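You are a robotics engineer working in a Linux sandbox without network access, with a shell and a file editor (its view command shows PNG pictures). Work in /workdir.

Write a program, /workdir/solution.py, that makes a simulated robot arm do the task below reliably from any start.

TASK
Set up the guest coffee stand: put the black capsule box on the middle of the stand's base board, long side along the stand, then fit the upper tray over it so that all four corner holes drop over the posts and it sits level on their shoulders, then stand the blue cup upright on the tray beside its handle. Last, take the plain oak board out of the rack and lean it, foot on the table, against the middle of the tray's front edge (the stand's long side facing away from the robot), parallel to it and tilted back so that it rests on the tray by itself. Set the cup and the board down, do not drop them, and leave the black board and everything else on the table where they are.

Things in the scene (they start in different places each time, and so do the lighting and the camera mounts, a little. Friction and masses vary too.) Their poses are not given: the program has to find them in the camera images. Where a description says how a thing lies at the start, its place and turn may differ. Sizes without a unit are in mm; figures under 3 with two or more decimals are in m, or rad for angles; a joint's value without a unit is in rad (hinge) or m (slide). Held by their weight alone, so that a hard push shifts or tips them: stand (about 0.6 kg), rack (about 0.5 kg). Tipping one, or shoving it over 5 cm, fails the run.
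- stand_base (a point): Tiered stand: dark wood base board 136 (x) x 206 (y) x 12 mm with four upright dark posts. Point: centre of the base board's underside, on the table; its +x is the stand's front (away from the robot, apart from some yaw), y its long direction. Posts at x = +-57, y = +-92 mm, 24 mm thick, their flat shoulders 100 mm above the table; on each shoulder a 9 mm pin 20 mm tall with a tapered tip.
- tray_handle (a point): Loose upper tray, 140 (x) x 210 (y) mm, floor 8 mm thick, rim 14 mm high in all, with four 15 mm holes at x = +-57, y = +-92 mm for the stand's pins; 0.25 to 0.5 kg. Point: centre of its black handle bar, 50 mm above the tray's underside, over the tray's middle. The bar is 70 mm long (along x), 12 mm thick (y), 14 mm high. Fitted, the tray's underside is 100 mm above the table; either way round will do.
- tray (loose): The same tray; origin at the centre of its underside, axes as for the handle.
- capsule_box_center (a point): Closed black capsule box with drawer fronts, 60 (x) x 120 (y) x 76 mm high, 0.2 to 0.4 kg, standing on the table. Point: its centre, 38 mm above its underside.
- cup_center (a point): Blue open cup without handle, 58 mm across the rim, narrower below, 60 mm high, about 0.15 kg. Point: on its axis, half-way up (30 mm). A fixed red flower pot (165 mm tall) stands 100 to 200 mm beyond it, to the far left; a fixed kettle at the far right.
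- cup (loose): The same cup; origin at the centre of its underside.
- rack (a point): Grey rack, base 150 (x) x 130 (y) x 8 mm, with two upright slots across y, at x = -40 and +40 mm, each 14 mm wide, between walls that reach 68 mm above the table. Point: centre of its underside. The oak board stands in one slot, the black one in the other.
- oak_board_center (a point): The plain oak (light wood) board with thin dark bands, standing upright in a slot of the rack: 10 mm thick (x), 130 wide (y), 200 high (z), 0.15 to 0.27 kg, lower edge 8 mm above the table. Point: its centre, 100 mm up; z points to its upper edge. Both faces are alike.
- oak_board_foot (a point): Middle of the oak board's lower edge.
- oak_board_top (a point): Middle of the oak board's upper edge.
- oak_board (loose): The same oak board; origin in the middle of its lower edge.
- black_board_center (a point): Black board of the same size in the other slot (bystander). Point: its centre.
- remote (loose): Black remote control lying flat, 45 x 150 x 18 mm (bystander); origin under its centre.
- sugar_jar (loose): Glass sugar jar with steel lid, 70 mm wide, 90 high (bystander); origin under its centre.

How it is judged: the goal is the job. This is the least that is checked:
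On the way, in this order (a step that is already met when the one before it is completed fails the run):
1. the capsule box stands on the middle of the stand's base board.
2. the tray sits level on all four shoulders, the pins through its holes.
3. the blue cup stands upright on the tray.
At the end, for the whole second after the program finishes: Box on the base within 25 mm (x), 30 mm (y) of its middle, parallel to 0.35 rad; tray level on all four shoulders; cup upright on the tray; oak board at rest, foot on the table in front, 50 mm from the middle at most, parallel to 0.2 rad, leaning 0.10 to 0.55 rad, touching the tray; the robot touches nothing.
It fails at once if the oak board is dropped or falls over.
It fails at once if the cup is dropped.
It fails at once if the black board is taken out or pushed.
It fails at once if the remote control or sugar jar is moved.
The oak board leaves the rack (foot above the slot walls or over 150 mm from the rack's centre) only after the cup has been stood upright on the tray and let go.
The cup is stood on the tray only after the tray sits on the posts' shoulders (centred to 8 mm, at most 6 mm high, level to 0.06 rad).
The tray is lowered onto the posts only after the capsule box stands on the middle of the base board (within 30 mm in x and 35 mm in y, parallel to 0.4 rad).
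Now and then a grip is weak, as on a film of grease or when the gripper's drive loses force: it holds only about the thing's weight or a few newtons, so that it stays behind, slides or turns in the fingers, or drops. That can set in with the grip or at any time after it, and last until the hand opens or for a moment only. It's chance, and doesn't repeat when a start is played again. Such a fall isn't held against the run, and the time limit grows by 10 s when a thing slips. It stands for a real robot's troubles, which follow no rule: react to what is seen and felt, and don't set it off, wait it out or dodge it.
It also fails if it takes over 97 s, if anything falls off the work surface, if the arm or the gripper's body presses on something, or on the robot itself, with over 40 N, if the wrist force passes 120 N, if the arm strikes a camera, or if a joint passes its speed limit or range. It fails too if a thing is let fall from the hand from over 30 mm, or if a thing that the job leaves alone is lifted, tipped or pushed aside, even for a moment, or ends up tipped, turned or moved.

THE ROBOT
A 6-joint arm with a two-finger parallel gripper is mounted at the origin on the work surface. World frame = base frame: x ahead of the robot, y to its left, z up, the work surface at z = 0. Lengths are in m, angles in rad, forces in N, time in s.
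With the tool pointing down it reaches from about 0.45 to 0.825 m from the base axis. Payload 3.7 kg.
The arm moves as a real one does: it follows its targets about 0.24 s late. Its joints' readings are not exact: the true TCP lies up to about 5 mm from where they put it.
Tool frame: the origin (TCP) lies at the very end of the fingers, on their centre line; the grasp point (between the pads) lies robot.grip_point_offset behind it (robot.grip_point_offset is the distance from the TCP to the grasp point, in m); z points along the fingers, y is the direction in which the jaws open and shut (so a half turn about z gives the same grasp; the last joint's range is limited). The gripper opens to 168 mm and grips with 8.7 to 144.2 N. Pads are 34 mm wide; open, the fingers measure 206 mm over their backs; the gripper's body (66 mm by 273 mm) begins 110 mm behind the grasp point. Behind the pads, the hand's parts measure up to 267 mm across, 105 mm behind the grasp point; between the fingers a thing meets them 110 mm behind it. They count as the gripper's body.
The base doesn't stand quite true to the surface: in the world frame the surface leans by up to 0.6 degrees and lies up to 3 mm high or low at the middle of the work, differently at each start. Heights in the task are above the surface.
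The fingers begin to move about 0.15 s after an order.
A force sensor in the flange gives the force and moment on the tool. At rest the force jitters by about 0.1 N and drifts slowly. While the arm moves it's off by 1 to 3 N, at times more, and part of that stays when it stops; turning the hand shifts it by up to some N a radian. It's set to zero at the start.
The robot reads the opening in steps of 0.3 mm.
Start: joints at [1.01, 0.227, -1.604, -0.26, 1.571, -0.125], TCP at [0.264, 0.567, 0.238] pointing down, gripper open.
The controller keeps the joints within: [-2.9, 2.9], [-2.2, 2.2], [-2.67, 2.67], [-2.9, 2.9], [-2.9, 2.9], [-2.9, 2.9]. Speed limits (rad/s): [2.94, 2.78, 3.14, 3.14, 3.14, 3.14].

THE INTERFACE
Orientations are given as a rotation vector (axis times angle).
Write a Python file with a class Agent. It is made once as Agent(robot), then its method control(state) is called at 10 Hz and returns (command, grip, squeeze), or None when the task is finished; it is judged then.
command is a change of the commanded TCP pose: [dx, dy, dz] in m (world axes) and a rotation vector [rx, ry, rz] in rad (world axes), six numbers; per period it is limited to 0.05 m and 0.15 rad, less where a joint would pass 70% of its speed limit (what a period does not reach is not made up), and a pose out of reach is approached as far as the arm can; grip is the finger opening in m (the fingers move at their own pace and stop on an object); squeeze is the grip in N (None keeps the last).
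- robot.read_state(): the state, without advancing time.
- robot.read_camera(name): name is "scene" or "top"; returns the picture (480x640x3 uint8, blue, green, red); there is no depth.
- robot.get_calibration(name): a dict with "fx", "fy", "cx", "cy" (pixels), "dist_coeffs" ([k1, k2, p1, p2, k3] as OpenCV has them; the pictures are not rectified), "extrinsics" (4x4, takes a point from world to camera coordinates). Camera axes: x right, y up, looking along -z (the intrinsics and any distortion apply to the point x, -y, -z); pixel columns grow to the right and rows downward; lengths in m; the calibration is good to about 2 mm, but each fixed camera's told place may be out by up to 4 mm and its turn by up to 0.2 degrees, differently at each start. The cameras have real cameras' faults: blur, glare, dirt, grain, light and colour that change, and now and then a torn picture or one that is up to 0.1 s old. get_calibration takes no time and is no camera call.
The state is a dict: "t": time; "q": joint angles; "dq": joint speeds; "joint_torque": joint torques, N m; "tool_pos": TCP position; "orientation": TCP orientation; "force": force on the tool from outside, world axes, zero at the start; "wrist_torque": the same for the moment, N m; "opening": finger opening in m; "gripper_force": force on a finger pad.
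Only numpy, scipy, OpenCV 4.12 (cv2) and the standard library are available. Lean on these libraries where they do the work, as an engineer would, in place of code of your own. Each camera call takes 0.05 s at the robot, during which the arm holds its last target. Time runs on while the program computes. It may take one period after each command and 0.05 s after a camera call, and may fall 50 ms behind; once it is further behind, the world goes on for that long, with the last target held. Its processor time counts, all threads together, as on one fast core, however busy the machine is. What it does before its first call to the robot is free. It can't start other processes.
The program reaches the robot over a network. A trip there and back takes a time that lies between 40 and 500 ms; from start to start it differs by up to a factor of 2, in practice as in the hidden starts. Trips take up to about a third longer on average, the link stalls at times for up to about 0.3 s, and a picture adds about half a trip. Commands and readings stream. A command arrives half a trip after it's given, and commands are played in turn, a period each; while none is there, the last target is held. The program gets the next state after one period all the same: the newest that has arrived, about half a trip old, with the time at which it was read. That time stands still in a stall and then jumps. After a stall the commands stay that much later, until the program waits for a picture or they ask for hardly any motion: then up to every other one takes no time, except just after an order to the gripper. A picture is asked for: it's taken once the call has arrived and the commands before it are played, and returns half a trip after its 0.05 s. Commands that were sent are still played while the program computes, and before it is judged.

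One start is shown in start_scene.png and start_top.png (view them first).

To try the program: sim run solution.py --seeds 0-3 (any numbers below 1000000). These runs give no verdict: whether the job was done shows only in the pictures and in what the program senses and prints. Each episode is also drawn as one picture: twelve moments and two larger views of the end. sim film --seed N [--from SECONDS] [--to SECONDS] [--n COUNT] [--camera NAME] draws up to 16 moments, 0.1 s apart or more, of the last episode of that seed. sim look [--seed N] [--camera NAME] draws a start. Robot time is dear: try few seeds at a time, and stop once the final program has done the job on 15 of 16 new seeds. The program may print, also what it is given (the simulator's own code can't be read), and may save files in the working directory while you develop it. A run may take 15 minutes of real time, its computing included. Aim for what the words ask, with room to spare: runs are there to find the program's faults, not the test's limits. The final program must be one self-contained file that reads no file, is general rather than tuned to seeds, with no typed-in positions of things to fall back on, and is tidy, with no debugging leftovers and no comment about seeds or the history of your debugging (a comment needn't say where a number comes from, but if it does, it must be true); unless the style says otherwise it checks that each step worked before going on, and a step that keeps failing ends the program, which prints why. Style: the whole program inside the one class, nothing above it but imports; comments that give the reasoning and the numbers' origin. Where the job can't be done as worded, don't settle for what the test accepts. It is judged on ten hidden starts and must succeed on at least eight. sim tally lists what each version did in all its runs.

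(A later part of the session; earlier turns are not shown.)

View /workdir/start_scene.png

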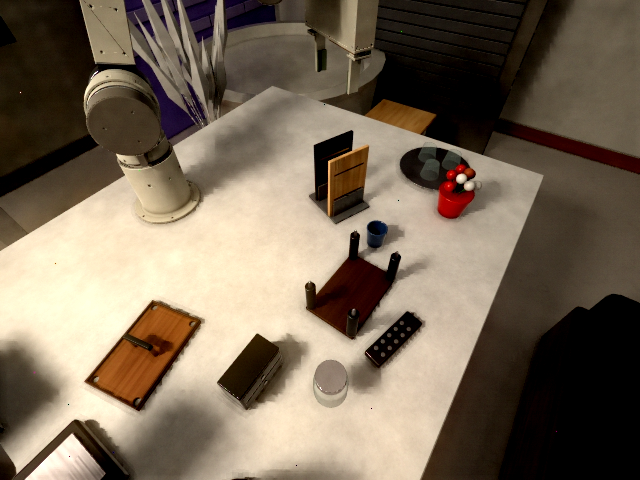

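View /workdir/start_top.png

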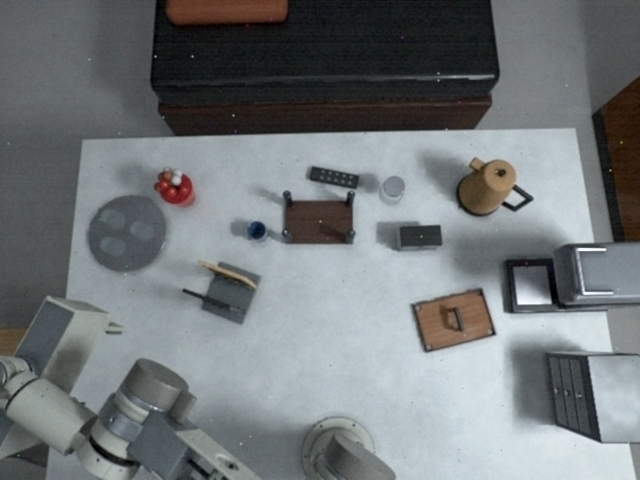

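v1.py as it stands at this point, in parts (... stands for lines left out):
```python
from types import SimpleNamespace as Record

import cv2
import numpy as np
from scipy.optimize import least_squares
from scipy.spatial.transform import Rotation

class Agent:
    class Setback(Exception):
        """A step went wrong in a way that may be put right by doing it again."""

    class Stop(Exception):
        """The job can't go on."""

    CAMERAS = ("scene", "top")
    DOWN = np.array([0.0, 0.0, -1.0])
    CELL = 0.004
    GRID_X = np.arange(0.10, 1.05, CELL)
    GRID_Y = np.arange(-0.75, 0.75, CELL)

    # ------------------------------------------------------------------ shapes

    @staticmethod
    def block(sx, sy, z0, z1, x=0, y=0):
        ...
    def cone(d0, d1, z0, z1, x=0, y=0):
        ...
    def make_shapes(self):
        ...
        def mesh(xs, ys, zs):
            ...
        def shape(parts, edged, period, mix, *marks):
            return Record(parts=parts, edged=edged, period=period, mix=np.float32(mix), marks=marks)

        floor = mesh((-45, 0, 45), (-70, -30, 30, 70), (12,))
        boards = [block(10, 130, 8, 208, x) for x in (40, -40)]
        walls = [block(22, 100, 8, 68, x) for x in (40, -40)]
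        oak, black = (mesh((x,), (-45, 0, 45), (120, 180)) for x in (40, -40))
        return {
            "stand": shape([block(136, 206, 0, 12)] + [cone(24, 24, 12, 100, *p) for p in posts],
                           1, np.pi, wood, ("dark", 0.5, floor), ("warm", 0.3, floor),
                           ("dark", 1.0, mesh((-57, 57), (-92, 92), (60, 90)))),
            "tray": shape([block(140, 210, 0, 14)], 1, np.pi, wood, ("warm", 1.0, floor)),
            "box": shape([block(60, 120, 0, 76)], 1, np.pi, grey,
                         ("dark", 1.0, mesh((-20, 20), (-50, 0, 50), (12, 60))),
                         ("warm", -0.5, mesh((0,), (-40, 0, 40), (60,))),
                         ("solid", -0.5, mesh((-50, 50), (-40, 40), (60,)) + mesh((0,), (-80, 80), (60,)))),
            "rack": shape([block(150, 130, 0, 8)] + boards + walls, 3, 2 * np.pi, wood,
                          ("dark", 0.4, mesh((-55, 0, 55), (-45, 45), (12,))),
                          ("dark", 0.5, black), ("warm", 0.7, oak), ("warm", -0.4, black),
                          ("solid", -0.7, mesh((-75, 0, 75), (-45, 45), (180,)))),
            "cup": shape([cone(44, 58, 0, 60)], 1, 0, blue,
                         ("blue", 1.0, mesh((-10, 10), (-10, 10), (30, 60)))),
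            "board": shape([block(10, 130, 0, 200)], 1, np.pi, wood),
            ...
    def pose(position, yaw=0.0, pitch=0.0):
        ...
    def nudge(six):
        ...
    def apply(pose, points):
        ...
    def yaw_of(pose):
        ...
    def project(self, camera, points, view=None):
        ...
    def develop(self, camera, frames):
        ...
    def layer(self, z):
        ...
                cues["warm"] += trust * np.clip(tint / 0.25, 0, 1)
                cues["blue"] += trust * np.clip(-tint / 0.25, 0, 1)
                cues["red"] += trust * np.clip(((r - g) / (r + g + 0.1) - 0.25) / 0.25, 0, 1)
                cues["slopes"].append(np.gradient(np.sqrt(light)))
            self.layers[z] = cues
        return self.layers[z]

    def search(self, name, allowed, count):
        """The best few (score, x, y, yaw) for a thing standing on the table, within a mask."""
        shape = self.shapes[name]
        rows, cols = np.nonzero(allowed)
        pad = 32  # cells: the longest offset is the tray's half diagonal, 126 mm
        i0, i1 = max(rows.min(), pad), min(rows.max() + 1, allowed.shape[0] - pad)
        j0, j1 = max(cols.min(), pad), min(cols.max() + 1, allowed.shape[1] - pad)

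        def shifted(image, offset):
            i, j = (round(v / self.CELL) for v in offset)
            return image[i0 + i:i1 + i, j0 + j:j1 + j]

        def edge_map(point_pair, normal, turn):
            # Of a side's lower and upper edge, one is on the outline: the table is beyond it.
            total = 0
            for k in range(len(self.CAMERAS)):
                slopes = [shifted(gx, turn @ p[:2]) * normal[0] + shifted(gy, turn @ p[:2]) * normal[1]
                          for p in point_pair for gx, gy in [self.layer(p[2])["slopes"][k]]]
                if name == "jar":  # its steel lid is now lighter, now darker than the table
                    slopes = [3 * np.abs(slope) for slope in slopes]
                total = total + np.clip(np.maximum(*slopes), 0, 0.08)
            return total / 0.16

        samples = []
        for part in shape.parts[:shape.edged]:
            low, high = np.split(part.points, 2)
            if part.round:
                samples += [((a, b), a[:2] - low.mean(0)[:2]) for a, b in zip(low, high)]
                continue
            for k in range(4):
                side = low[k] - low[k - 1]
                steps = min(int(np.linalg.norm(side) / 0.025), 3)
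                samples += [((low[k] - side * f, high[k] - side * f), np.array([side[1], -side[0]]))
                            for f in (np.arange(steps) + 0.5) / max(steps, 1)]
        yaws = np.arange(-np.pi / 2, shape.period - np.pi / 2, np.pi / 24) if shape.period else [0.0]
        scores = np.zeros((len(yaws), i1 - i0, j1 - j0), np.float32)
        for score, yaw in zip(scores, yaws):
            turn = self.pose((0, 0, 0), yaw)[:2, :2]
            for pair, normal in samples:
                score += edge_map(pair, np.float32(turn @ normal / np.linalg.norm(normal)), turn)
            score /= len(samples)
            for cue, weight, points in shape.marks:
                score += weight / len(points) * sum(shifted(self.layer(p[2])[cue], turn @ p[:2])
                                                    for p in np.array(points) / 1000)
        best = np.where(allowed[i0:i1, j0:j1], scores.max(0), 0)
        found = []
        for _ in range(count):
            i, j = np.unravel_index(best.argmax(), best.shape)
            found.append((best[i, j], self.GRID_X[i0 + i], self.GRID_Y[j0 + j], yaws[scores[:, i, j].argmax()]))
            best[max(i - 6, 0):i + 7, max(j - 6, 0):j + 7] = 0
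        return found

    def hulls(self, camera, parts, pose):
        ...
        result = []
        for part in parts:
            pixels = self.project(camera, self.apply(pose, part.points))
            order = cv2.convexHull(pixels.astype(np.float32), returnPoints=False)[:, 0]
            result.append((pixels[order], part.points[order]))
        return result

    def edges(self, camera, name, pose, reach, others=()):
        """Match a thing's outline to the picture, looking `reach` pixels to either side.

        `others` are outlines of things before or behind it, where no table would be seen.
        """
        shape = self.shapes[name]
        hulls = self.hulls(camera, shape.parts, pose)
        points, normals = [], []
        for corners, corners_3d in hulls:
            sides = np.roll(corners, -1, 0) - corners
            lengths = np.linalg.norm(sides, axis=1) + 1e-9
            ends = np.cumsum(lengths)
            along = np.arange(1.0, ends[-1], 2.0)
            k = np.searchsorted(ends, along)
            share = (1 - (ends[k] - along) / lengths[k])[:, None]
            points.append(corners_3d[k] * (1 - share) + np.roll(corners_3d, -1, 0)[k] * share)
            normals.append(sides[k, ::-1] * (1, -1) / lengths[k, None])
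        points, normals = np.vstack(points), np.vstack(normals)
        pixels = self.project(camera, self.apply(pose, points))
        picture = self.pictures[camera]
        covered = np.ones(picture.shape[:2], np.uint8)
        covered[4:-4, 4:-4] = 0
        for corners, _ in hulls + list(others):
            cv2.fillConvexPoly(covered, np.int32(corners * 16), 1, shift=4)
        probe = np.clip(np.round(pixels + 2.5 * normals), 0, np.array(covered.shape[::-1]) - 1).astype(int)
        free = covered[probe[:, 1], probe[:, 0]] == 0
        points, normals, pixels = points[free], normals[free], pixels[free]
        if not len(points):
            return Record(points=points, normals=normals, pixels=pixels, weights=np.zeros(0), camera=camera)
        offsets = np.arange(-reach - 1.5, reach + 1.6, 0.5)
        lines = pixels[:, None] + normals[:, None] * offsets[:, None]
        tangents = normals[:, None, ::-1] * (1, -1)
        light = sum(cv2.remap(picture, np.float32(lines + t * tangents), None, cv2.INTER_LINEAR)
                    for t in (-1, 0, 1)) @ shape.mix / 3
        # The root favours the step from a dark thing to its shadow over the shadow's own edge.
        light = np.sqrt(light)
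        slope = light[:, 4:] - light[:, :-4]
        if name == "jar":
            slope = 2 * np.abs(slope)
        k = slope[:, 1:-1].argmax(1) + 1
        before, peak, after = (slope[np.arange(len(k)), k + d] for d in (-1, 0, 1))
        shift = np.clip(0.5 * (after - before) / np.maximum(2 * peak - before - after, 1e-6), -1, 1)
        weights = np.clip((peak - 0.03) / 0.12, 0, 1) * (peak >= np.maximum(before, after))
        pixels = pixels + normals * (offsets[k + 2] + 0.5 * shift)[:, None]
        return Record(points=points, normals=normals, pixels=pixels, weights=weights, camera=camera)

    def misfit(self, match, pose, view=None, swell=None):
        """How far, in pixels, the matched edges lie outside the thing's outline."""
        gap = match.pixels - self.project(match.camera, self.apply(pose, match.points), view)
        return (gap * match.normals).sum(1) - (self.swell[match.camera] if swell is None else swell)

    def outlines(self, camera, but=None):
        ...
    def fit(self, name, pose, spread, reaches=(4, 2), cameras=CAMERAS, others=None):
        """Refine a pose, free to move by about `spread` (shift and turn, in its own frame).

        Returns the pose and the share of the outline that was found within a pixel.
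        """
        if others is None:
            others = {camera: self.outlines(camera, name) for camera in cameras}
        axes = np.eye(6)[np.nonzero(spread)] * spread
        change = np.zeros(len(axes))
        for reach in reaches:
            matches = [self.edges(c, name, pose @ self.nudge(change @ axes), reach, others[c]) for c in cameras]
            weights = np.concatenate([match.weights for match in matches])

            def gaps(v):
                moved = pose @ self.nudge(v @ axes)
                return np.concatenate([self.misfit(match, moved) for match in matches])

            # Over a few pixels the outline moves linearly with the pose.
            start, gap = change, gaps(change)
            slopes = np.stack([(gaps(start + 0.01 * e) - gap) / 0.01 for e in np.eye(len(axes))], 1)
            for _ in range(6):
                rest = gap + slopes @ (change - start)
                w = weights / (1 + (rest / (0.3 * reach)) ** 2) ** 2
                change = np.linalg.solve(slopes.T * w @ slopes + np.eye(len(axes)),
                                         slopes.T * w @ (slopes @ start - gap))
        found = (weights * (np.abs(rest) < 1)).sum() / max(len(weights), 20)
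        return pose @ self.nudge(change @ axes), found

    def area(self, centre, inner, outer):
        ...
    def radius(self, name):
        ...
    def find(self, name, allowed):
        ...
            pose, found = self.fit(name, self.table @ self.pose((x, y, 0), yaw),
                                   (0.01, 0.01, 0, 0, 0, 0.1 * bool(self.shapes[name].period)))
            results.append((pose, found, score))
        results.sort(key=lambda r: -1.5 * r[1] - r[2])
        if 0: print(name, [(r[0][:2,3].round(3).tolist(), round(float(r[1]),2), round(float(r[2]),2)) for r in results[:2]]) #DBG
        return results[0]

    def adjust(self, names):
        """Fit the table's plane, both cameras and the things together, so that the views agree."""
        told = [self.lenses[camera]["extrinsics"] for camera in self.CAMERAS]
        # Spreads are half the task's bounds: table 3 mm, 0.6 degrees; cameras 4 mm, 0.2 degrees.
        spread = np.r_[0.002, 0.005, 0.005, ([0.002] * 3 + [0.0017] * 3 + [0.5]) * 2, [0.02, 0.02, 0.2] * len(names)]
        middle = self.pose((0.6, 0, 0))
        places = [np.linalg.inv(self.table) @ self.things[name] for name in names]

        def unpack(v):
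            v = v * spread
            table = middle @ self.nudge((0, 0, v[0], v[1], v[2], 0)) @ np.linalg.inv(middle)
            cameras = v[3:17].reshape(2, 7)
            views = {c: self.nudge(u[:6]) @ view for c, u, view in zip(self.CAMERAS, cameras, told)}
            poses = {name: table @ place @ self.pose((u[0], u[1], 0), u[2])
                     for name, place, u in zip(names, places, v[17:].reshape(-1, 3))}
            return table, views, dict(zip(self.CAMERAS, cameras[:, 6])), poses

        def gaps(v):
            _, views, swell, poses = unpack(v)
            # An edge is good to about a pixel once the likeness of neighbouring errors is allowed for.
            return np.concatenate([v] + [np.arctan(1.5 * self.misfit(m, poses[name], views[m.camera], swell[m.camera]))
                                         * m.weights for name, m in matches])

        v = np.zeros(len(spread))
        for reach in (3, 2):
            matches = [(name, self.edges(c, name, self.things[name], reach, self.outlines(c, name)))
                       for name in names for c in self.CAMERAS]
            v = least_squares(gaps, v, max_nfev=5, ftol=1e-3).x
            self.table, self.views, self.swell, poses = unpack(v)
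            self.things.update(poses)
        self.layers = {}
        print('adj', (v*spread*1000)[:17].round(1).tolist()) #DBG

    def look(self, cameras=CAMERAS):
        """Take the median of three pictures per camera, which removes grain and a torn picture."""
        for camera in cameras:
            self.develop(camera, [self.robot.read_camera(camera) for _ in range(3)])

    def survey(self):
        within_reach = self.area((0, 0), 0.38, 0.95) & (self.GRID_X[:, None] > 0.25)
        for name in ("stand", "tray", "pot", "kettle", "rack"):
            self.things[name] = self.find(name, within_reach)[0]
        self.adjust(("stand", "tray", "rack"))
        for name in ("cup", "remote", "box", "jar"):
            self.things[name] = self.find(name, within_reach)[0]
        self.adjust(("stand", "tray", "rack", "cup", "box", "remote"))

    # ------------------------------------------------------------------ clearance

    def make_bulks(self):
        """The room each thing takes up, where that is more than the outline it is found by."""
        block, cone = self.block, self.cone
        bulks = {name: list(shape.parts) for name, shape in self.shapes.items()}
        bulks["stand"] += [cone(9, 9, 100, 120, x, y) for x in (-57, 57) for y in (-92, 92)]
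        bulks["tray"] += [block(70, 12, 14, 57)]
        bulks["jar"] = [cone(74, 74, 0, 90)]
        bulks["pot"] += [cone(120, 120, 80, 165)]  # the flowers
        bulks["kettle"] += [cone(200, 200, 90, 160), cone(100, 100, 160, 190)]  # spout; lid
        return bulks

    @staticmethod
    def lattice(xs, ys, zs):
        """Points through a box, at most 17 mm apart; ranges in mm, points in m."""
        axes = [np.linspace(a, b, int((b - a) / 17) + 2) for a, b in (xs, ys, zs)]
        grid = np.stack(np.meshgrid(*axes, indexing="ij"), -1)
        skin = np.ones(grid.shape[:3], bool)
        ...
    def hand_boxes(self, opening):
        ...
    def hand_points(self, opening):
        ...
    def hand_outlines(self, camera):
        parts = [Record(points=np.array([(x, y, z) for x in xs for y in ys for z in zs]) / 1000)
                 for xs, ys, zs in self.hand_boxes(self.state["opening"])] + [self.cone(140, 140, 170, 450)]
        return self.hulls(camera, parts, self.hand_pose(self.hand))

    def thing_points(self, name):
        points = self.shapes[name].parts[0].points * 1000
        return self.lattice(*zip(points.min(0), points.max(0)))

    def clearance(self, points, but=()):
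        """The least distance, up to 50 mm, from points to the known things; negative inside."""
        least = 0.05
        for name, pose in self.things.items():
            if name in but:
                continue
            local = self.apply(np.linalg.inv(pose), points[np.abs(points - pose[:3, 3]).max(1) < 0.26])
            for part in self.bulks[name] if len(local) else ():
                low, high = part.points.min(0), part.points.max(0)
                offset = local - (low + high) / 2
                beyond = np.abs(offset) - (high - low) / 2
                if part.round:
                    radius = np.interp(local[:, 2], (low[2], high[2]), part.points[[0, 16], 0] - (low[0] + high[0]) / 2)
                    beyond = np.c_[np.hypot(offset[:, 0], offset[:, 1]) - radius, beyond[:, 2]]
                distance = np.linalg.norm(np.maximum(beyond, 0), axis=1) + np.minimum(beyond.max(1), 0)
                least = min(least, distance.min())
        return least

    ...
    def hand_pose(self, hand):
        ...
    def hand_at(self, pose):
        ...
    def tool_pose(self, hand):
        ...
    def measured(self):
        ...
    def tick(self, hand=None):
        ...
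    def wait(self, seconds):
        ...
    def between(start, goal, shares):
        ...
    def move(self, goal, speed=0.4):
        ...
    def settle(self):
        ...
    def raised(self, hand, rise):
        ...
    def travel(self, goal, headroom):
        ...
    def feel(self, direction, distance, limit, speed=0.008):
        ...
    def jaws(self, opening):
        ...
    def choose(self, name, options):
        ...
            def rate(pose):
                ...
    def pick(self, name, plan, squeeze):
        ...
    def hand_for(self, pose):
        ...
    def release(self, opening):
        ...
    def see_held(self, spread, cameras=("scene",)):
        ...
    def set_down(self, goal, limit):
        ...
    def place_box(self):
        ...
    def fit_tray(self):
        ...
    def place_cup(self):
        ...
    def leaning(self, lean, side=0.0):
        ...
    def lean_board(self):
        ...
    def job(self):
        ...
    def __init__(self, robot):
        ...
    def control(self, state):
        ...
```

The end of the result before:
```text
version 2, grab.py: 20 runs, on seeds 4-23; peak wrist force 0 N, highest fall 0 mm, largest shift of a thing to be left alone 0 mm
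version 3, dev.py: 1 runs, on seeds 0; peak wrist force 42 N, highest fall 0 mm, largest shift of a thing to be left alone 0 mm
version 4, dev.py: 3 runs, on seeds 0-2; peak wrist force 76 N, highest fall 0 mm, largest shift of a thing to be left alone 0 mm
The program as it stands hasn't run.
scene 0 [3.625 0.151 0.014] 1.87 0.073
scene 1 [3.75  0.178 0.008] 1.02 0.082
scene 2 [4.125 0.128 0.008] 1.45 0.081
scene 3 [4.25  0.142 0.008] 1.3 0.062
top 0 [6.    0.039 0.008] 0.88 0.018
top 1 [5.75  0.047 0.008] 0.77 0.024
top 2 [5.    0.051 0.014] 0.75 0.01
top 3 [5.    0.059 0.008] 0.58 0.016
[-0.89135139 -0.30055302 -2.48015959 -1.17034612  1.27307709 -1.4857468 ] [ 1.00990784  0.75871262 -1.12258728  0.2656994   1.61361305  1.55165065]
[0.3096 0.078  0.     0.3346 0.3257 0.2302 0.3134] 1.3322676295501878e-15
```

```bash
cd /workdir; python3 - <<'E'
s=open('v1.py').read()
# ---- vision changes
a=s.index('    def edges(');b=s.index('    def misfit')
s=s[:a]+'''    def edges(self, camera, name, pose, reach, others):
        """Match a thing's outline to the picture, looking `reach` pixels to either side.

        `others` are outlines of things before or behind it, where no table would be seen.
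        """
        shape = self.shapes[name]
        hulls = self.hulls(camera, shape.parts, pose)
        points, normals = (np.vstack(a) for a in zip(*(self.along(*hull) for hull in hulls)))
        return self.match(camera, pose, points, normals, shape.mix, reach, hulls + others, name == "jar")

    def lining(self, camera, pose, reach, others):
        """Match the inner edge of the tray's dark rim, which shows even before the dark stand."""
        eye = self.apply(np.linalg.inv(self.views[camera] @ pose), (0, 0, 0))
        points, normals = [], []
        for axis, half in enumerate((0.066, 0.101)):  # the rim measures 4 mm in the pictures
            for sign in (-1, 1):
                # The floor is cut off by the rim's top on a near side, by its foot on a far side.
                height = 0.014 if sign * eye[axis] > half else 0.008
                run = np.arange(-1, 1.01, 0.1) * (0.078, 0.043)[axis]  # short of the holes
                side = np.c_[np.roll(np.c_[np.full_like(run, sign * half), run], axis, 1), np.full_like(run, height)]
                first, last, middle = self.project(camera, self.apply(pose, [side[0], side[-1], (0, 0, height)]))
                normal = (last - first)[::-1] * (1, -1) / np.linalg.norm(last - first)
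                points.append(side)
                normals += [normal * np.sign(normal @ (middle - first))] * len(side)
        return self.match(camera, pose, np.vstack(points), np.array(normals), np.float32((0, 0.3, 0.7)), reach, others)

    @staticmethod
    def along(corners, corners_3d):
        """Points of a thing, every two pixels round an outline, and the outline's normals."""
        sides = np.roll(corners, -1, 0) - corners
        lengths = np.linalg.norm(sides, axis=1) + 1e-9
        ends = np.cumsum(lengths)
        run = np.arange(1.0, ends[-1], 2.0)
        k = np.searchsorted(ends, run)
        share = (1 - (ends[k] - run) / lengths[k])[:, None]
        return (corners_3d[k] * (1 - share) + np.roll(corners_3d, -1, 0)[k] * share,
                sides[k, ::-1] * (1, -1) / lengths[k, None])

    def match(self, camera, pose, points, normals, mix, reach, hidden, either_way=False):
        """Find, along each point's normal, the step from dark to light."""
        pixels = self.project(camera, self.apply(pose, points))
        picture = self.pictures[camera]
        covered = np.ones(picture.shape[:2], np.uint8)
        covered[4:-4, 4:-4] = 0
        for corners, _ in hidden:
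            cv2.fillConvexPoly(covered, np.int32(corners * 16), 1, shift=4)
        probe = np.clip(np.round(pixels + 2.5 * normals), 0, np.array(covered.shape[::-1]) - 1).astype(int)
        free = covered[probe[:, 1], probe[:, 0]] == 0
        points, normals, pixels = points[free], normals[free], pixels[free]
        if not len(points):
            return Record(points=points, normals=normals, pixels=pixels, weights=np.zeros(0), camera=camera)
        offsets = np.arange(-reach - 1.5, reach + 1.6, 0.5)
        lines = pixels[:, None] + normals[:, None] * offsets[:, None]
        tangents = normals[:, None, ::-1] * (1, -1)
        light = sum(cv2.remap(picture, np.float32(lines + t * tangents), None, cv2.INTER_LINEAR)
                    for t in (-1, 0, 1)) @ mix / 3
        # The root favours the step from a dark thing to its shadow over the shadow's own edge.
        light = np.sqrt(light)
        slope = light[:, 4:] - light[:, :-4]
        if either_way:
            slope = 2 * np.abs(slope)
        k = slope[:, 1:-1].argmax(1) + 1
        before, peak, after = (slope[np.arange(len(k)), k + d] for d in (-1, 0, 1))
        shift = np.clip(0.5 * (after - before) / np.maximum(2 * peak - before - after, 1e-6), -1, 1)
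        weights = np.clip((peak - 0.03) / 0.12, 0, 1) * (peak >= np.maximum(before, after))
        pixels = pixels + normals * (offsets[k + 2] + 0.5 * shift)[:, None]
        return Record(points=points, normals=normals, pixels=pixels, weights=weights, camera=camera)

'''+s[b:]
a=s.index('    def fit(');b=s.index('            weights = np.concatenate([match.weights')
s=s[:a]+'''    def fit(self, name, pose, spread, reaches=(4, 2), cameras=CAMERAS):
        """Refine a pose, free to move by about `spread` (shift and turn, in its own frame).

        Returns the pose and the share of the outline that was found within a pixel.
        """
        hand = {camera: self.hand_outlines(camera) for camera in cameras}
        others = {camera: self.outlines(camera, name) + hand[camera] for camera in cameras}
        axes = np.eye(6)[np.nonzero(spread)] * spread
        change = np.zeros(len(axes))
        for reach in reaches:
            now = pose @ self.nudge(change @ axes)
            matches = [self.edges(camera, name, now, reach, others[camera]) for camera in cameras]
            if name == "tray" and pose[2, 3] > 0.05:
                matches.append(self.lining("scene", now, reach, hand["scene"]))
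'''+s[b:]
s=s.replace("def search(self, name, allowed, count):","def search(self, name, allowed, lift, count):").replace("for a thing standing on the table, within a mask","for a thing that stands `lift` above the table")
s=s.replace("self.layer(p[2])","self.layer(p[2] + lift)")
a=s.index('    def find(');b=s.index('    def adjust')
s=s[:a]+'''    def find(self, name, allowed, lift=0.0):
        """Search a thing within a mask; returns its pose, how well it matches and its score."""
        allowed = allowed.copy()
        for other, pose in self.things.items():
            if other != name and lift == 0:
                allowed &= ~self.area(pose[:2, 3], 0, self.radius(name) + self.radius(other) - 0.01)
        results = []
        for score, x, y, yaw in self.search(name, allowed, lift, 5) if allowed.any() else ():
            pose, found = self.fit(name, self.table @ self.pose((x, y, lift), yaw),
                                   (0.01, 0.01, 0, 0, 0, 0.1 * bool(self.shapes[name].period)))
            results.append(Record(pose=pose, found=found, score=score + 1.5 * found))
        return max(results, key=lambda result: result.score, default=Record(pose=None, found=0, score=0))

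    def cue(self, cue, pose, points):
        """The mean of a colour cue at some points (mm) of a thing."""
        points = self.apply(np.linalg.inv(self.table) @ pose, np.array(points) / 1000)
        return np.mean([self.layer(round(z, 2))[cue][np.abs(self.GRID_X - x).argmin(), np.abs(self.GRID_Y - y).argmin()]
                        for x, y, z in points])

'''+s[b:]
s=s.replace("        print('adj'","        if 0: print('adj'")
a=s.index('    def survey');b=s.index('    # ------------------------------------------------------------------ clearance')
s=s[:a]+'''    def survey(self):
        """Find everything, the most distinct things first, as each rules out its own place."""
        self.look()
        in_reach = self.area((0, 0), 0.38, 0.95) & (self.GRID_X[:, None] > 0.25)
        for names in (("stand", "tray", "pot", "kettle", "rack"), ("cup", "remote", "box", "jar")):
            for name in names:
                result = self.find(name, in_reach)
                # Right matches show over a third of their outline; obstacles are taken as they come.
                if result.found < 0.2 and name not in ("pot", "kettle", "jar"):
                    raise self.Setback(f"the {name} can't be made out")
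                self.things[name] = result.pose
            self.adjust([name for name in self.things if name not in ("pot", "kettle", "jar")])
        rack = self.things["rack"]
        warmth = [self.cue("warm", rack, [(x, y, z) for y in (-45, 0, 45) for z in (150, 190)]) for x in (40, -40)]
        print('warmth', np.round(warmth,2)) #DBG
        if warmth[0] < warmth[1]:
            rack = rack @ self.pose((0, 0, 0), np.pi)
        # From here on the oak board is a thing of its own; it is taken with its +x ahead.
        del self.things["rack"]
        self.things["emptied rack"] = rack
        self.things["board"] = rack @ self.pose((0.04, 0, 0.008), np.pi * (rack[0, 0] < 0))

'''+s[b:]
s=s.replace('''            "board": shape''','''            "emptied rack": shape([block(150, 130, 0, 8), boards[1]] + walls, 0, 0, wood),
            "board": shape''')
s=s.replace('''        return self.hulls(camera, parts, self.hand_pose(self.hand))''','''        return self.hulls(camera, parts, self.hand_pose(self.hand))''')
s=s[:s.index('    def tick(')]
s+='''    def elbow(self, hand):
        """The elbow's angle for a hand position: 0 is stretched out, 2.67 is its limit.

        The link lengths were fitted to the arm's joint and TCP readings.
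        """
        tool = self.tool_pose(hand)
        wrist = tool[:3, 3] - 0.3134 * tool[:3, 2]
        bearing = np.arctan2(wrist[1], wrist[0]) - np.arcsin(0.078 / max(np.hypot(*wrist[:2]), 0.078))
        side = np.array([-np.sin(bearing), np.cos(bearing), 0])
        link = np.cross(tool[:3, 2], side)
        span = wrist - 0.2302 * link / np.linalg.norm(link) - 0.078 * side - (0, 0, 0.3096)
        return np.arccos(np.clip((span @ span - 0.3346 ** 2 - 0.3257 ** 2) / (2 * 0.3346 * 0.3257), -1, 1))

    def tick(self, hand=None):
        """One period: command a hand position, then check on what is carried."""
        command = np.zeros(6)
        if hand is not None:
            old, new = self.tool_pose(self.hand), self.tool_pose(hand)
            command = np.r_[new[:3, 3] - old[:3, 3], Rotation.from_matrix(new[:3, :3] @ old[:3, :3].T).as_rotvec()]
            self.hand = np.array(hand)
        yield command, self.grip, self.squeeze
        self.forces.append(self.state["force"])
        if self.held and self.state["opening"] < self.held.width - 0.008:
            name, self.held = self.held.name, None
            self.grip = self.WIDE
            self.lost_at = self.measured()
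            raise self.Setback(f"the {name} slipped out of the fingers")
        if self.held and self.held.lifting and self.state["gripper_force"] < self.squeeze / 2:
            raise self.Setback(f"the grip on the {self.held.name} is weak")

    def wait(self, seconds):
        for _ in range(round(seconds * 10)):
            yield from self.tick()

    @staticmethod
    def between(start, goal, shares):
        """Hand positions on the way; long ways curve round the base, to stay within reach."""
        shares = np.asarray(shares)[:, None]
        way = start + (goal - start) * shares
        (r0, a0), (r1, a1) = ((np.hypot(*p[:2]), np.arctan2(p[1], p[0])) for p in (start, goal))
        if abs(a1 - a0) > 0.15:
            r, a = r0 + (r1 - r0) * shares, a0 + (a1 - a0) * shares
            way[:, :2] = np.c_[r * np.cos(a), r * np.sin(a)]
        return way

    def way(self, goal, speed):
        """One hand position per period, on a half cosine, inside the controller's step limits."""
        distance = np.linalg.norm(goal[:3] - self.hand[:3])
        turn = np.linalg.norm(goal[3:] - self.hand[3:])
        if max(distance, turn) < 1e-5:
            return []
        shares = (1 - np.cos(np.linspace(0, np.pi, 9))) / 2
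        bend = 8 * np.abs(np.diff([self.elbow(hand) for hand in self.between(self.hand, goal, shares)])).max()
        push = 1.0 if self.held else 1.6  # m/s^2: gentle on what is carried
        # 1.2 rad/s for the hand and 1.7 rad/s for the elbow are 80% of what the controller allows.
        seconds = max(np.pi / 2 * distance / speed, np.pi * np.sqrt(distance / 2 / push),
                      np.pi / 2 * turn / 1.2, np.pi * np.sqrt(turn / 8), bend / 1.7)
        steps = int(np.ceil(seconds * 10))
        return self.between(self.hand, goal, (1 - np.cos(np.pi * np.arange(1, steps + 1) / steps)) / 2)

    def move(self, goal, speed=0.45):
        for hand in self.way(goal, speed):
            yield from self.tick(hand)

    def settle(self, limit=np.inf, rest=0.0):
        """Wait for the lagging arm; True if instead the upward force passed `rest` by `limit`."""
        for _ in range(3):
            still = 0
            while still < 8:
                before = self.state["t"]
                yield from self.tick()
                if (yield from self.touched(limit, rest)):
                    return True
                error = np.abs(self.hand - self.measured())
                if self.state["t"] > before and np.abs(self.state["dq"]).max() < 0.03:
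                    if error[:3].max() < 0.002 and error.max() < 0.006:
                        return False
                    still += 1
            # The controller doesn't make up for a part of the way that it left out.
            print('resync', error.round(4)) #DBG
            goal, self.hand = self.hand, self.measured()
            yield from self.move(goal, 0.1)
        raise self.Stop("the arm doesn't reach its target")

    def resting_force(self):
        """The sensor drifts as the hand turns, so each touch is measured from a fresh zero."""
        return np.median(self.forces, axis=0)[2]

    def touched(self, limit, rest):
        """If something pushes the hand up, take back the way that the target has run ahead."""
        if self.state["force"][2] - rest < limit:
            return False
        yield from self.tick(self.raised(self.hand, np.clip(self.measured()[2] - self.hand[2], 0, 0.045)))
        return True

    def lower(self, goal, speed):
        """Go down to a place that should be free; True if something was met on the way."""
        rest = self.resting_force()
        for hand in self.way(goal, speed):
            yield from self.tick(hand)
            if (yield from self.touched(self.BUMP, rest)):
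                return True
        return (yield from self.settle(self.BUMP, rest))

    def feel(self, stages):
        """Creep down through stages of (depth, speed, force limit); True at the first touch."""
        rest, top = self.resting_force(), self.hand[2]
        for depth, speed, limit in stages:
            while top - self.hand[2] < depth:
                yield from self.tick(self.raised(self.hand, -speed / 10))
                if (yield from self.touched(limit, rest)):
                    return True
        return (yield from self.settle(limit, rest))

    @staticmethod
    def raised(hand, rise):
        return hand + (0, 0, rise, 0, 0)

    def travel(self, goal, headroom):
        """Go to `headroom` or more above a goal: straight up, then across as low as is clear."""
        points = self.hand_points(max(self.grip, self.state["opening"]))
        if self.held:
            points = np.vstack([points, self.apply(self.held.pose, self.thing_points(self.held.name))])
        best = None
        for height in np.arange(goal[2] + headroom, 0.45, 0.02):
            start, end = self.raised(self.hand, max(height - self.hand[2], 0)), np.r_[goal[:2], height, goal[3:]]
            while self.elbow(end) < 0.6 and end[2] > goal[2]:  # far out, the arm can't stay high
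                end[2] -= 0.01
            way = self.between(start, end, np.linspace(0, 1, 20))
            room = self.clearance(np.vstack([self.apply(self.hand_pose(hand), points) for hand in way]))
            if not best or room > best[0]:
                best = room, start, end
            if room > 0.03:
                break
        room, start, end = best
        if room < 0.03: print('travel room', room) #DBG
        if room < 0.005:
            raise self.Stop("there is no clear way for the hand")
        yield from self.move(start)
        if self.held:
            self.held.lifting = False
        yield from self.move(end)

    def jaws(self, opening):
        """Open or shut the fingers and wait until they have arrived or stopped on something."""
        self.grip = opening
        readings = {}
        for k in range(30):
            if abs(self.state["opening"] - opening) < 0.002:
                return
            yield from self.tick()
            readings[self.state["t"]] = self.state["opening"]
            last = list(readings.values())[-2:]
            if k > 4 and len(last) == 2 and np.ptp(last) < 0.0005 and self.state["gripper_force"] > 0 and opening == 0:
                return

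    # ------------------------------------------------------------------ picking and placing

    def choose(self, name, options):
        """Pick the grasp with most room at both ends.

        An option is (grasp in the thing's frame, width, goal poses of the thing, cost in m of room).
        """
        best = None
        for grasp, width, goals, cost in sorted(options, key=lambda option: option[3]):
            opening = min(width + 0.028, self.WIDE)  # 14 mm a side covers the cameras' and the arm's errors
            points = self.hand_points(opening)

            def rate(pose):
                hand = self.hand_at(pose)
                twist = abs(hand[3] - np.arctan2(hand[1], hand[0]))
                # The jaws must be level, and the last joint (2.9) and the elbow inside their ranges.
                if abs(pose[2, 1]) > 0.12 or abs(hand[4]) > 1.1 or twist > 2.3 or not 0.6 < self.elbow(hand) < 2.6:
                    return -1
                swept = np.vstack([self.apply(self.hand_pose(self.raised(hand, rise)), points) for rise in (0, 0.04)])
                return min(self.clearance(swept, name), 0.02) - 0.0005 * twist

            if best and 0.02 - cost < best.value:
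                break
            start = self.things[name] @ grasp
            room = rate(start)
            if best and room - cost < best.value:
                continue
            for goal in goals:
                turn = abs(self.hand_at(goal @ grasp)[3] - self.hand_at(start)[3])
                value = min(room, rate(goal @ grasp)) - cost - 0.001 * turn
                if not best or value > best.value:
                    best = Record(value=value, grasp=grasp, width=width, opening=opening, goal=goal)
        print(name, 'choose', round(best.value,4), self.hand_at(self.things[name]@best.grasp).round(3), self.hand_at(best.goal@best.grasp).round(3)) #DBG
        if best.value < -0.015:
            raise self.Stop(f"there is no room to take hold of the {name}")
        return best

    def pick(self, name, plan, squeeze):
        hand = self.hand_at(self.things[name] @ plan.grasp)
        self.grip, self.lost_at = plan.opening, hand
        yield from self.travel(hand, 0.05)
        yield from self.jaws(plan.opening)
        if (yield from self.lower(hand, 0.25)):
            raise self.Setback(f"the hand met something on its way down to the {name}")
        self.squeeze = squeeze
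        yield from self.jaws(0.0)
        width = self.state["opening"]
        if abs(width - plan.width) > 0.007:
            raise self.Setback(f"the fingers shut to {width * 1000:.0f} mm on the {name}")
        self.held = Record(name=name, width=width, opening=plan.opening, taken=hand, lifting=True,
                           pose=np.linalg.inv(self.hand_pose(hand)) @ self.things.pop(name))

    def hand_for(self, pose):
        """The hand position that puts the carried thing in a pose."""
        return self.hand_at(pose @ np.linalg.inv(self.held.pose))

    def see_held(self, spread, cameras):
        """Measure the carried thing's pose in the hand. This takes in the arm's own error too."""
        self.look(cameras)
        hand = self.hand_pose(self.hand)
        pose, found = self.fit(self.held.name, hand @ self.held.pose, spread, (5, 3, 2), cameras)
        d=np.linalg.inv(hand@self.held.pose)@pose; print('held',self.held.name,(d[:3,3]*1000).round(1),cv2.Rodrigues(d[:3,:3])[0].ravel().round(3),found) #DBG
        if found > 0.3:
            self.held.pose = np.linalg.inv(hand) @ pose

    def set_down(self, goal):
        """Lower the carried thing until it stands; returns how far above the goal that was."""
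        hand = self.hand_for(goal)
        # Heights are good to about 4 mm. The arm gives only 1 mm per 10 N and answers 0.5 s
        # late, so the last of the way is made at 6 mm/s.
        if not (yield from self.lower(self.raised(hand, 0.006), 0.2)):
            if not (yield from self.feel([(0.018, 0.006, 2.5)])):
                raise self.Setback(f"nothing was felt under the {self.held.name}")
        print('touch', self.held.name, ((self.hand-hand)[:3]*1000).round(1), self.state['t']) #DBG
        yield from self.wait(0.2)
        return self.hand[2] - hand[2]

    def release(self):
        held, self.held = self.held, None
        self.things[held.name] = self.hand_pose(self.hand) @ held.pose
        self.lost_at = self.hand
        yield from self.jaws(held.opening)

    # ------------------------------------------------------------------ the four steps

    def place_box(self):
        goals = [self.things["stand"] @ self.pose((0, 0, 0.012), yaw) for yaw in (0, np.pi)]
        # Across its width or, beside the kettle or the jar, along its length or with a tilted hand.
        # A deep grasp leaves a sliding box longer between the pads, so it is preferred.
        options = [(self.pose((0, 0, z), yaw + flip, pitch), width, goals, cost + 0.02 * abs(pitch) + 0.2 * (z - 0.045))
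                   for yaw, width, cost in ((np.pi / 2, 0.06, 0), (0, 0.12, 0.003))
                   for z in (0.045, 0.06) for pitch in (0, -0.3, 0.3) for flip in (0, np.pi)]
        plan = self.choose("box", options)
        yield from self.pick("box", plan, 30)
        yield from self.travel(self.hand_for(plan.goal), 0.05)
        yield from self.set_down(plan.goal)
        yield from self.release()

    def fit_tray(self):
        goals = [self.things["stand"] @ self.pose((0, 0, 0.1), yaw) for yaw in (0, np.pi)]
        plan = self.choose("tray", [(self.pose((0, 0, 0.047), yaw), 0.012, goals, 0) for yaw in (0, np.pi)])
        yield from self.pick("tray", plan, 45)
        yield from self.travel(self.hand_for(plan.goal), 0.05)
        # The holes leave 3 mm round the pins, less than the arm's error, so the tray is measured
        # just above them. After a miss, the places round about are tried.
        for dx, dy in ((0, 0), (0.003, -0.004), (-0.003, 0.004), (0.004, 0.003), (-0.004, -0.003)):
            yield from self.lower(self.raised(self.hand_for(plan.goal), 0.036), 0.15)
            self.see_held((0.005, 0.005, 0.002, 0.005, 0.02, 0.02), self.CAMERAS)
            seat = self.hand_for(plan.goal @ self.pose((dx, dy, 0)))
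            yield from self.lower(self.raised(seat, 0.025), 0.05)
            # Slowly over the tips, with force enough for their taper to guide; quickly down
            # the pins; slowly onto the shoulders.
            felt = yield from self.feel([(0.011, 0.007, 10), (0.02, 0.02, 10), (0.033, 0.005, 6)])
            print('touch tray', felt, ((self.hand-seat)[:3]*1000).round(1), self.state['t']) #DBG
            if felt and self.hand[2] - seat[2] < 0.008:
                yield from self.wait(0.2)
                yield from self.release()
                return
        raise self.Setback("the tray doesn't go over the pins")

    def place_cup(self):
        # Half-way between the handle and either short rim, a little back from the board's side.
        tray = self.things["stand"] @ self.pose((0, 0, 0.108))
        options = [(self.pose((0, 0, z), yaw, pitch), 0.056,
                    [tray @ self.pose((-0.005, 0.053, 0), turn - yaw) for turn in (np.pi / 2, -np.pi / 2)],
                    0.02 * abs(pitch) + 0.2 * (z - 0.036))
                   for z in (0.036, 0.048) for pitch in (0, -0.3, 0.3) for yaw in np.arange(-12, 12) * np.pi / 12]
        plan = self.choose("cup", options)
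        yield from self.pick("cup", plan, 20)
        yield from self.travel(self.hand_for(plan.goal), 0.04)
        yield from self.set_down(plan.goal)
        yield from self.release()

    def leaning(self, lean, side, tilt):
        """The board, tilted about the foot edge from which it reaches the tray's rim at `lean`."""
        front = np.linalg.inv(self.things["stand"]) @ self.things["tray"][:, 3]
        foot = (front[0] + 0.07 + 0.114 * np.tan(lean), side, 0)
        return self.things["stand"] @ self.pose(foot, 0, -tilt) @ self.pose((0.005, 0, 0))

    def lean_board(self):
        # At 0.27 rad the foot needs a friction of only 0.23. A remote control close in front
        # calls for less lean or a place a little aside, with like margins all round.
        points = self.thing_points("board")

        def margin(choice):
            lean, side = choice
            room = self.clearance(self.apply(self.leaning(lean, side, lean), points), "stand", "tray", "cup", "board")
            return min(room, 0.114 * (lean - 0.1), 0.012) + 0.005 * lean - 0.05 * abs(side)

        lean, side = max(((lean, side) for lean in np.arange(0.27, 0.125, -0.02)
                          for side in (0, -0.012, 0.012, -0.025, 0.025)), key=margin)
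        print('lean', lean, side, margin((lean, side))) #DBG
        # Held by its narrow sides, the board isn't forced against the slot's walls, and the
        # fingers open clear of it and the tray. It hangs upright until its foot is down.
        upright = self.leaning(lean, side, 0)
        plan = self.choose("board", [(self.pose((0, 0, z)), 0.13, [upright], 0.2 * (z - 0.155)) for z in (0.155, 0.18)])
        yield from self.pick("board", plan, 35)
        yield from self.move(self.raised(self.hand, 0.075), 0.15)
        yield from self.travel(self.hand_for(upright), 0.05)
        yield from self.set_down(upright)
        # The touch has told the foot's height, so one camera is enough for the rest.
        self.held.pose = np.linalg.inv(self.hand_pose(self.hand)) @ upright
        yield from self.move(self.raised(self.hand, 0.001))
        self.see_held((0.006, 0.004, 0, 0, 0.02, 0.02), ("scene",))
        for tilt in np.linspace(0, lean - 0.012, 4):  # 1.4 mm short of the rim, so as not to push it
            yield from self.move(self.raised(self.hand_for(self.leaning(lean, side, tilt)), 0.0007), 0.08)
        yield from self.settle()
        yield from self.release()

    # ------------------------------------------------------------------ checking and recovering

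    def step_aside(self, bearing):
        """Take the hand to where it hides nothing that matters, and look."""
        radius = 0.58
        yield from self.travel(np.array([radius * np.cos(bearing), radius * np.sin(bearing), 0.26, self.hand[3] + bearing - np.arctan2(self.hand[1], self.hand[0]), 0]), 0)
        yield from self.wait(0.2)
        self.look()

    def put_back(self):
        """Return the carried thing to where it was taken."""
        lifting, self.held.lifting = self.held.lifting, False
        yield from self.settle()
        if not lifting:
            yield from self.travel(self.held.taken, 0.03)
        self.squeeze = 15  # so that a thing that hangs low gives way in the fingers
        yield from self.lower(self.raised(self.held.taken, 0.001), 0.08)
        yield from self.release()

    def locate(self, name):
        """Find a thing anew near where it left the hand."""
        near = self.area(self.lost_at, 0, 0.2)
        on_stand = self.area(self.things["stand"][:2, 3], 0, 0.12) & near
        self.things.pop(name, None)
        if name == "board":
            rack = self.things["emptied rack"]
            pose, found = self.fit(name, rack @ self.pose((0.04, 0, 0.008), np.pi * (rack[0, 0] < 0)), (0.002, 0.01, 0, 0, 0.02, 0.01))
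            results = [Record(pose=pose, found=found, score=found)]
        else:
            results = [self.find(name, near)] + [self.find(name, on_stand, lift) for lift in {"box": (0.012,), "tray": (0.1, 0.12), "cup": (0.108,)}[name]]
        print('locate', name, [(r.pose is not None and r.pose[:3,3].round(3), round(float(r.found),2), round(float(r.score),2)) for r in results]) #DBG
        best = max(results, key=lambda result: result.score)
        if best.found < 0.35:
            raise self.Stop(f"the {name} is not to be found")
        self.things[name] = best.pose

    def job(self):
        self.hand = self.measured()
        try:
            self.survey()
            for name, step, aside in (("box", self.place_box, -0.6), ("tray", self.fit_tray, 0.65), ("cup", self.place_cup, 0.75), ("board", self.lean_board, 0.75)):
                for attempt in range(4):
                    try:
                        yield from step()
                        yield from self.step_aside(aside)
                        if name == "tray":
                            self.things[name], found = self.fit(name, self.things[name], (0.004, 0.004, 0.005, 0.03, 0.03, 0.02))
                            print('tray on stand', (np.linalg.inv(self.things['stand'])@self.things[name])[:3,3].round(4), found) #DBG
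                        break
                    except self.Setback as why:
                        print(f"{self.state['t']:.0f} s: {why}")
                    try:
                        if self.held:
                            yield from self.put_back()
                    except self.Setback as why:
                        print(f"{self.state['t']:.0f} s: {why}")
                    yield from self.jaws(min(self.state["opening"] + 0.028, self.WIDE))
                    yield from self.move(self.raised(self.hand, max(0.26 - self.hand[2], 0)))
                    yield from self.step_aside(min(np.arctan2(self.lost_at[1], self.lost_at[0]) + 0.65, 1.2))
                    self.locate(name)
                print(name, 'done', self.state['t']) #DBG
        except (self.Setback, self.Stop) as why:
            print("Stopped:", why)

    def __init__(self, robot):
        cv2.setNumThreads(1)
        self.robot = robot
        self.tip = robot.grip_point_offset
        self.shapes = self.make_shapes()
        self.bulks = self.make_bulks()
        self.lenses = {camera: robot.get_calibration(camera) for camera in self.CAMERAS}
        self.views = {camera: lens["extrinsics"] for camera, lens in self.lenses.items()}
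        self.swell = dict.fromkeys(self.CAMERAS, 0.0)
        self.table = np.eye(4)
        self.pictures, self.layers, self.things = {}, {}, {}
        self.state = self.hand = self.held = self.lost_at = None
        self.forces = deque(maxlen=5)
        self.grip, self.squeeze = self.WIDE, 30.0
        self.steps = self.job()

    def control(self, state):
        self.state = state
        return next(self.steps, None)
'''
s=s.replace("def clearance(self, points, but=()):","def clearance(self, points, *but):")
s=s.replace("from types import","from collections import deque\nfrom types import")
s=s.replace("    DOWN = np.array([0.0, 0.0, -1.0])\n","    WIDE = 0.168\n    BUMP = 8.0\n")
open('v2.py','w').write(s)
E
cat v2.py devtail.py > dev.py; sim run dev.py --seeds 19-20; 
```

```text
seed 19: ran (65.5 s, 1.17 s of it while the program computed)
  peaks (forces smoothed over 0.04 s; joint_speed as a share of its limit): {'wrist_N': 41.17, 'joint_speed': 0.47}
  printed:
    warmth [0.72 0.06]
    box choose 0.0186 [ 0.513 -0.218  0.045 -1.326  0.002] [ 0.466  0.028  0.057 -1.788  0.003]
    touch box [0.  0.  0.6] 12.875
    box done 15.975
    tray choose 0.0194 [ 0.31  -0.297  0.046  0.026 -0.004] [ 0.466  0.028  0.147 -0.217 -0.003]
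    held tray [-1.8 -0.2 -1.9] [-0.002 -0.011  0.001] 0.7439967
    touch tray True [0.  0.  0.6] 30.55
    tray on stand [0.0004 0.0015 0.1006] 0.832177
    tray done 33.2583
    cup choose 0.017 [ 0.624  0.178  0.049  1.399 -0.003] [ 0.472  0.081  0.157  1.354 -0.003]
    touch cup [ 0.   0.  -0.3] 42.375
    cup done 45.075
    lean 0.27 0 0.01335
    board choose 0.0192 [ 0.304  0.368  0.164  0.382 -0.004] [ 0.57   0.005  0.156 -0.217 -0.003]
    touch board [0.  0.  0.1] 57.6333
    held board [-0.2 -0.6  0. ] [-0.    -0.007  0.004] 0.8734799
    board done 63.0667
    key 64327 end 63.0667
seed 20: ran (70.56 s, 1.94 s of it while the program computed)
  peaks (forces smoothed over 0.04 s; joint_speed as a share of its limit): {'wrist_N': 38.04, 'joint_speed': 0.45}
  printed:
    warmth [0.29 0.06]
    box choose 0.0191 [ 0.573 -0.317  0.046 -1.734 -0.004] [ 0.651 -0.02   0.057 -1.556 -0.005]
    touch box [0.  0.  0.4] 14.975
    box done 17.975
    tray choose 0.0192 [ 0.33  -0.37   0.048  0.292 -0.003] [ 0.65  -0.02   0.147  0.014 -0.004]
    held tray [ 0.1 -2.6 -0.2] [-0.001 -0.     0.005] 0.77537173
    touch tray True [0.  0.  1.4] 33.0917
    tray on stand [0.0002 0.     0.1001] 0.873882
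    tray done 36.1917
    cup choose 0.017 [0.558 0.188 0.035 1.682 0.005] [0.644 0.033 0.144 1.585 0.005]
    touch cup [0.  0.  1.6] 46.1833
    cup done 49.1917
    lean 0.1499999999999999 0 0.005185951747186993
    board choose 0.0192 [ 0.411  0.316  0.161 -0.304 -0.006] [ 0.742 -0.019  0.156  0.014 -0.004]
    touch board [0.  0.  2.8] 62.4167
    held board [4.1 0.5 0. ] [ 0.    -0.003  0.007] 0.2891435
    board done 68.075
    key 2472 end 68.075
seed 19 drawn, picture: /workdir/pics/film_30_19.png
seed 20 drawn, picture: /workdir/pics/film_30_20.png
2 run
```

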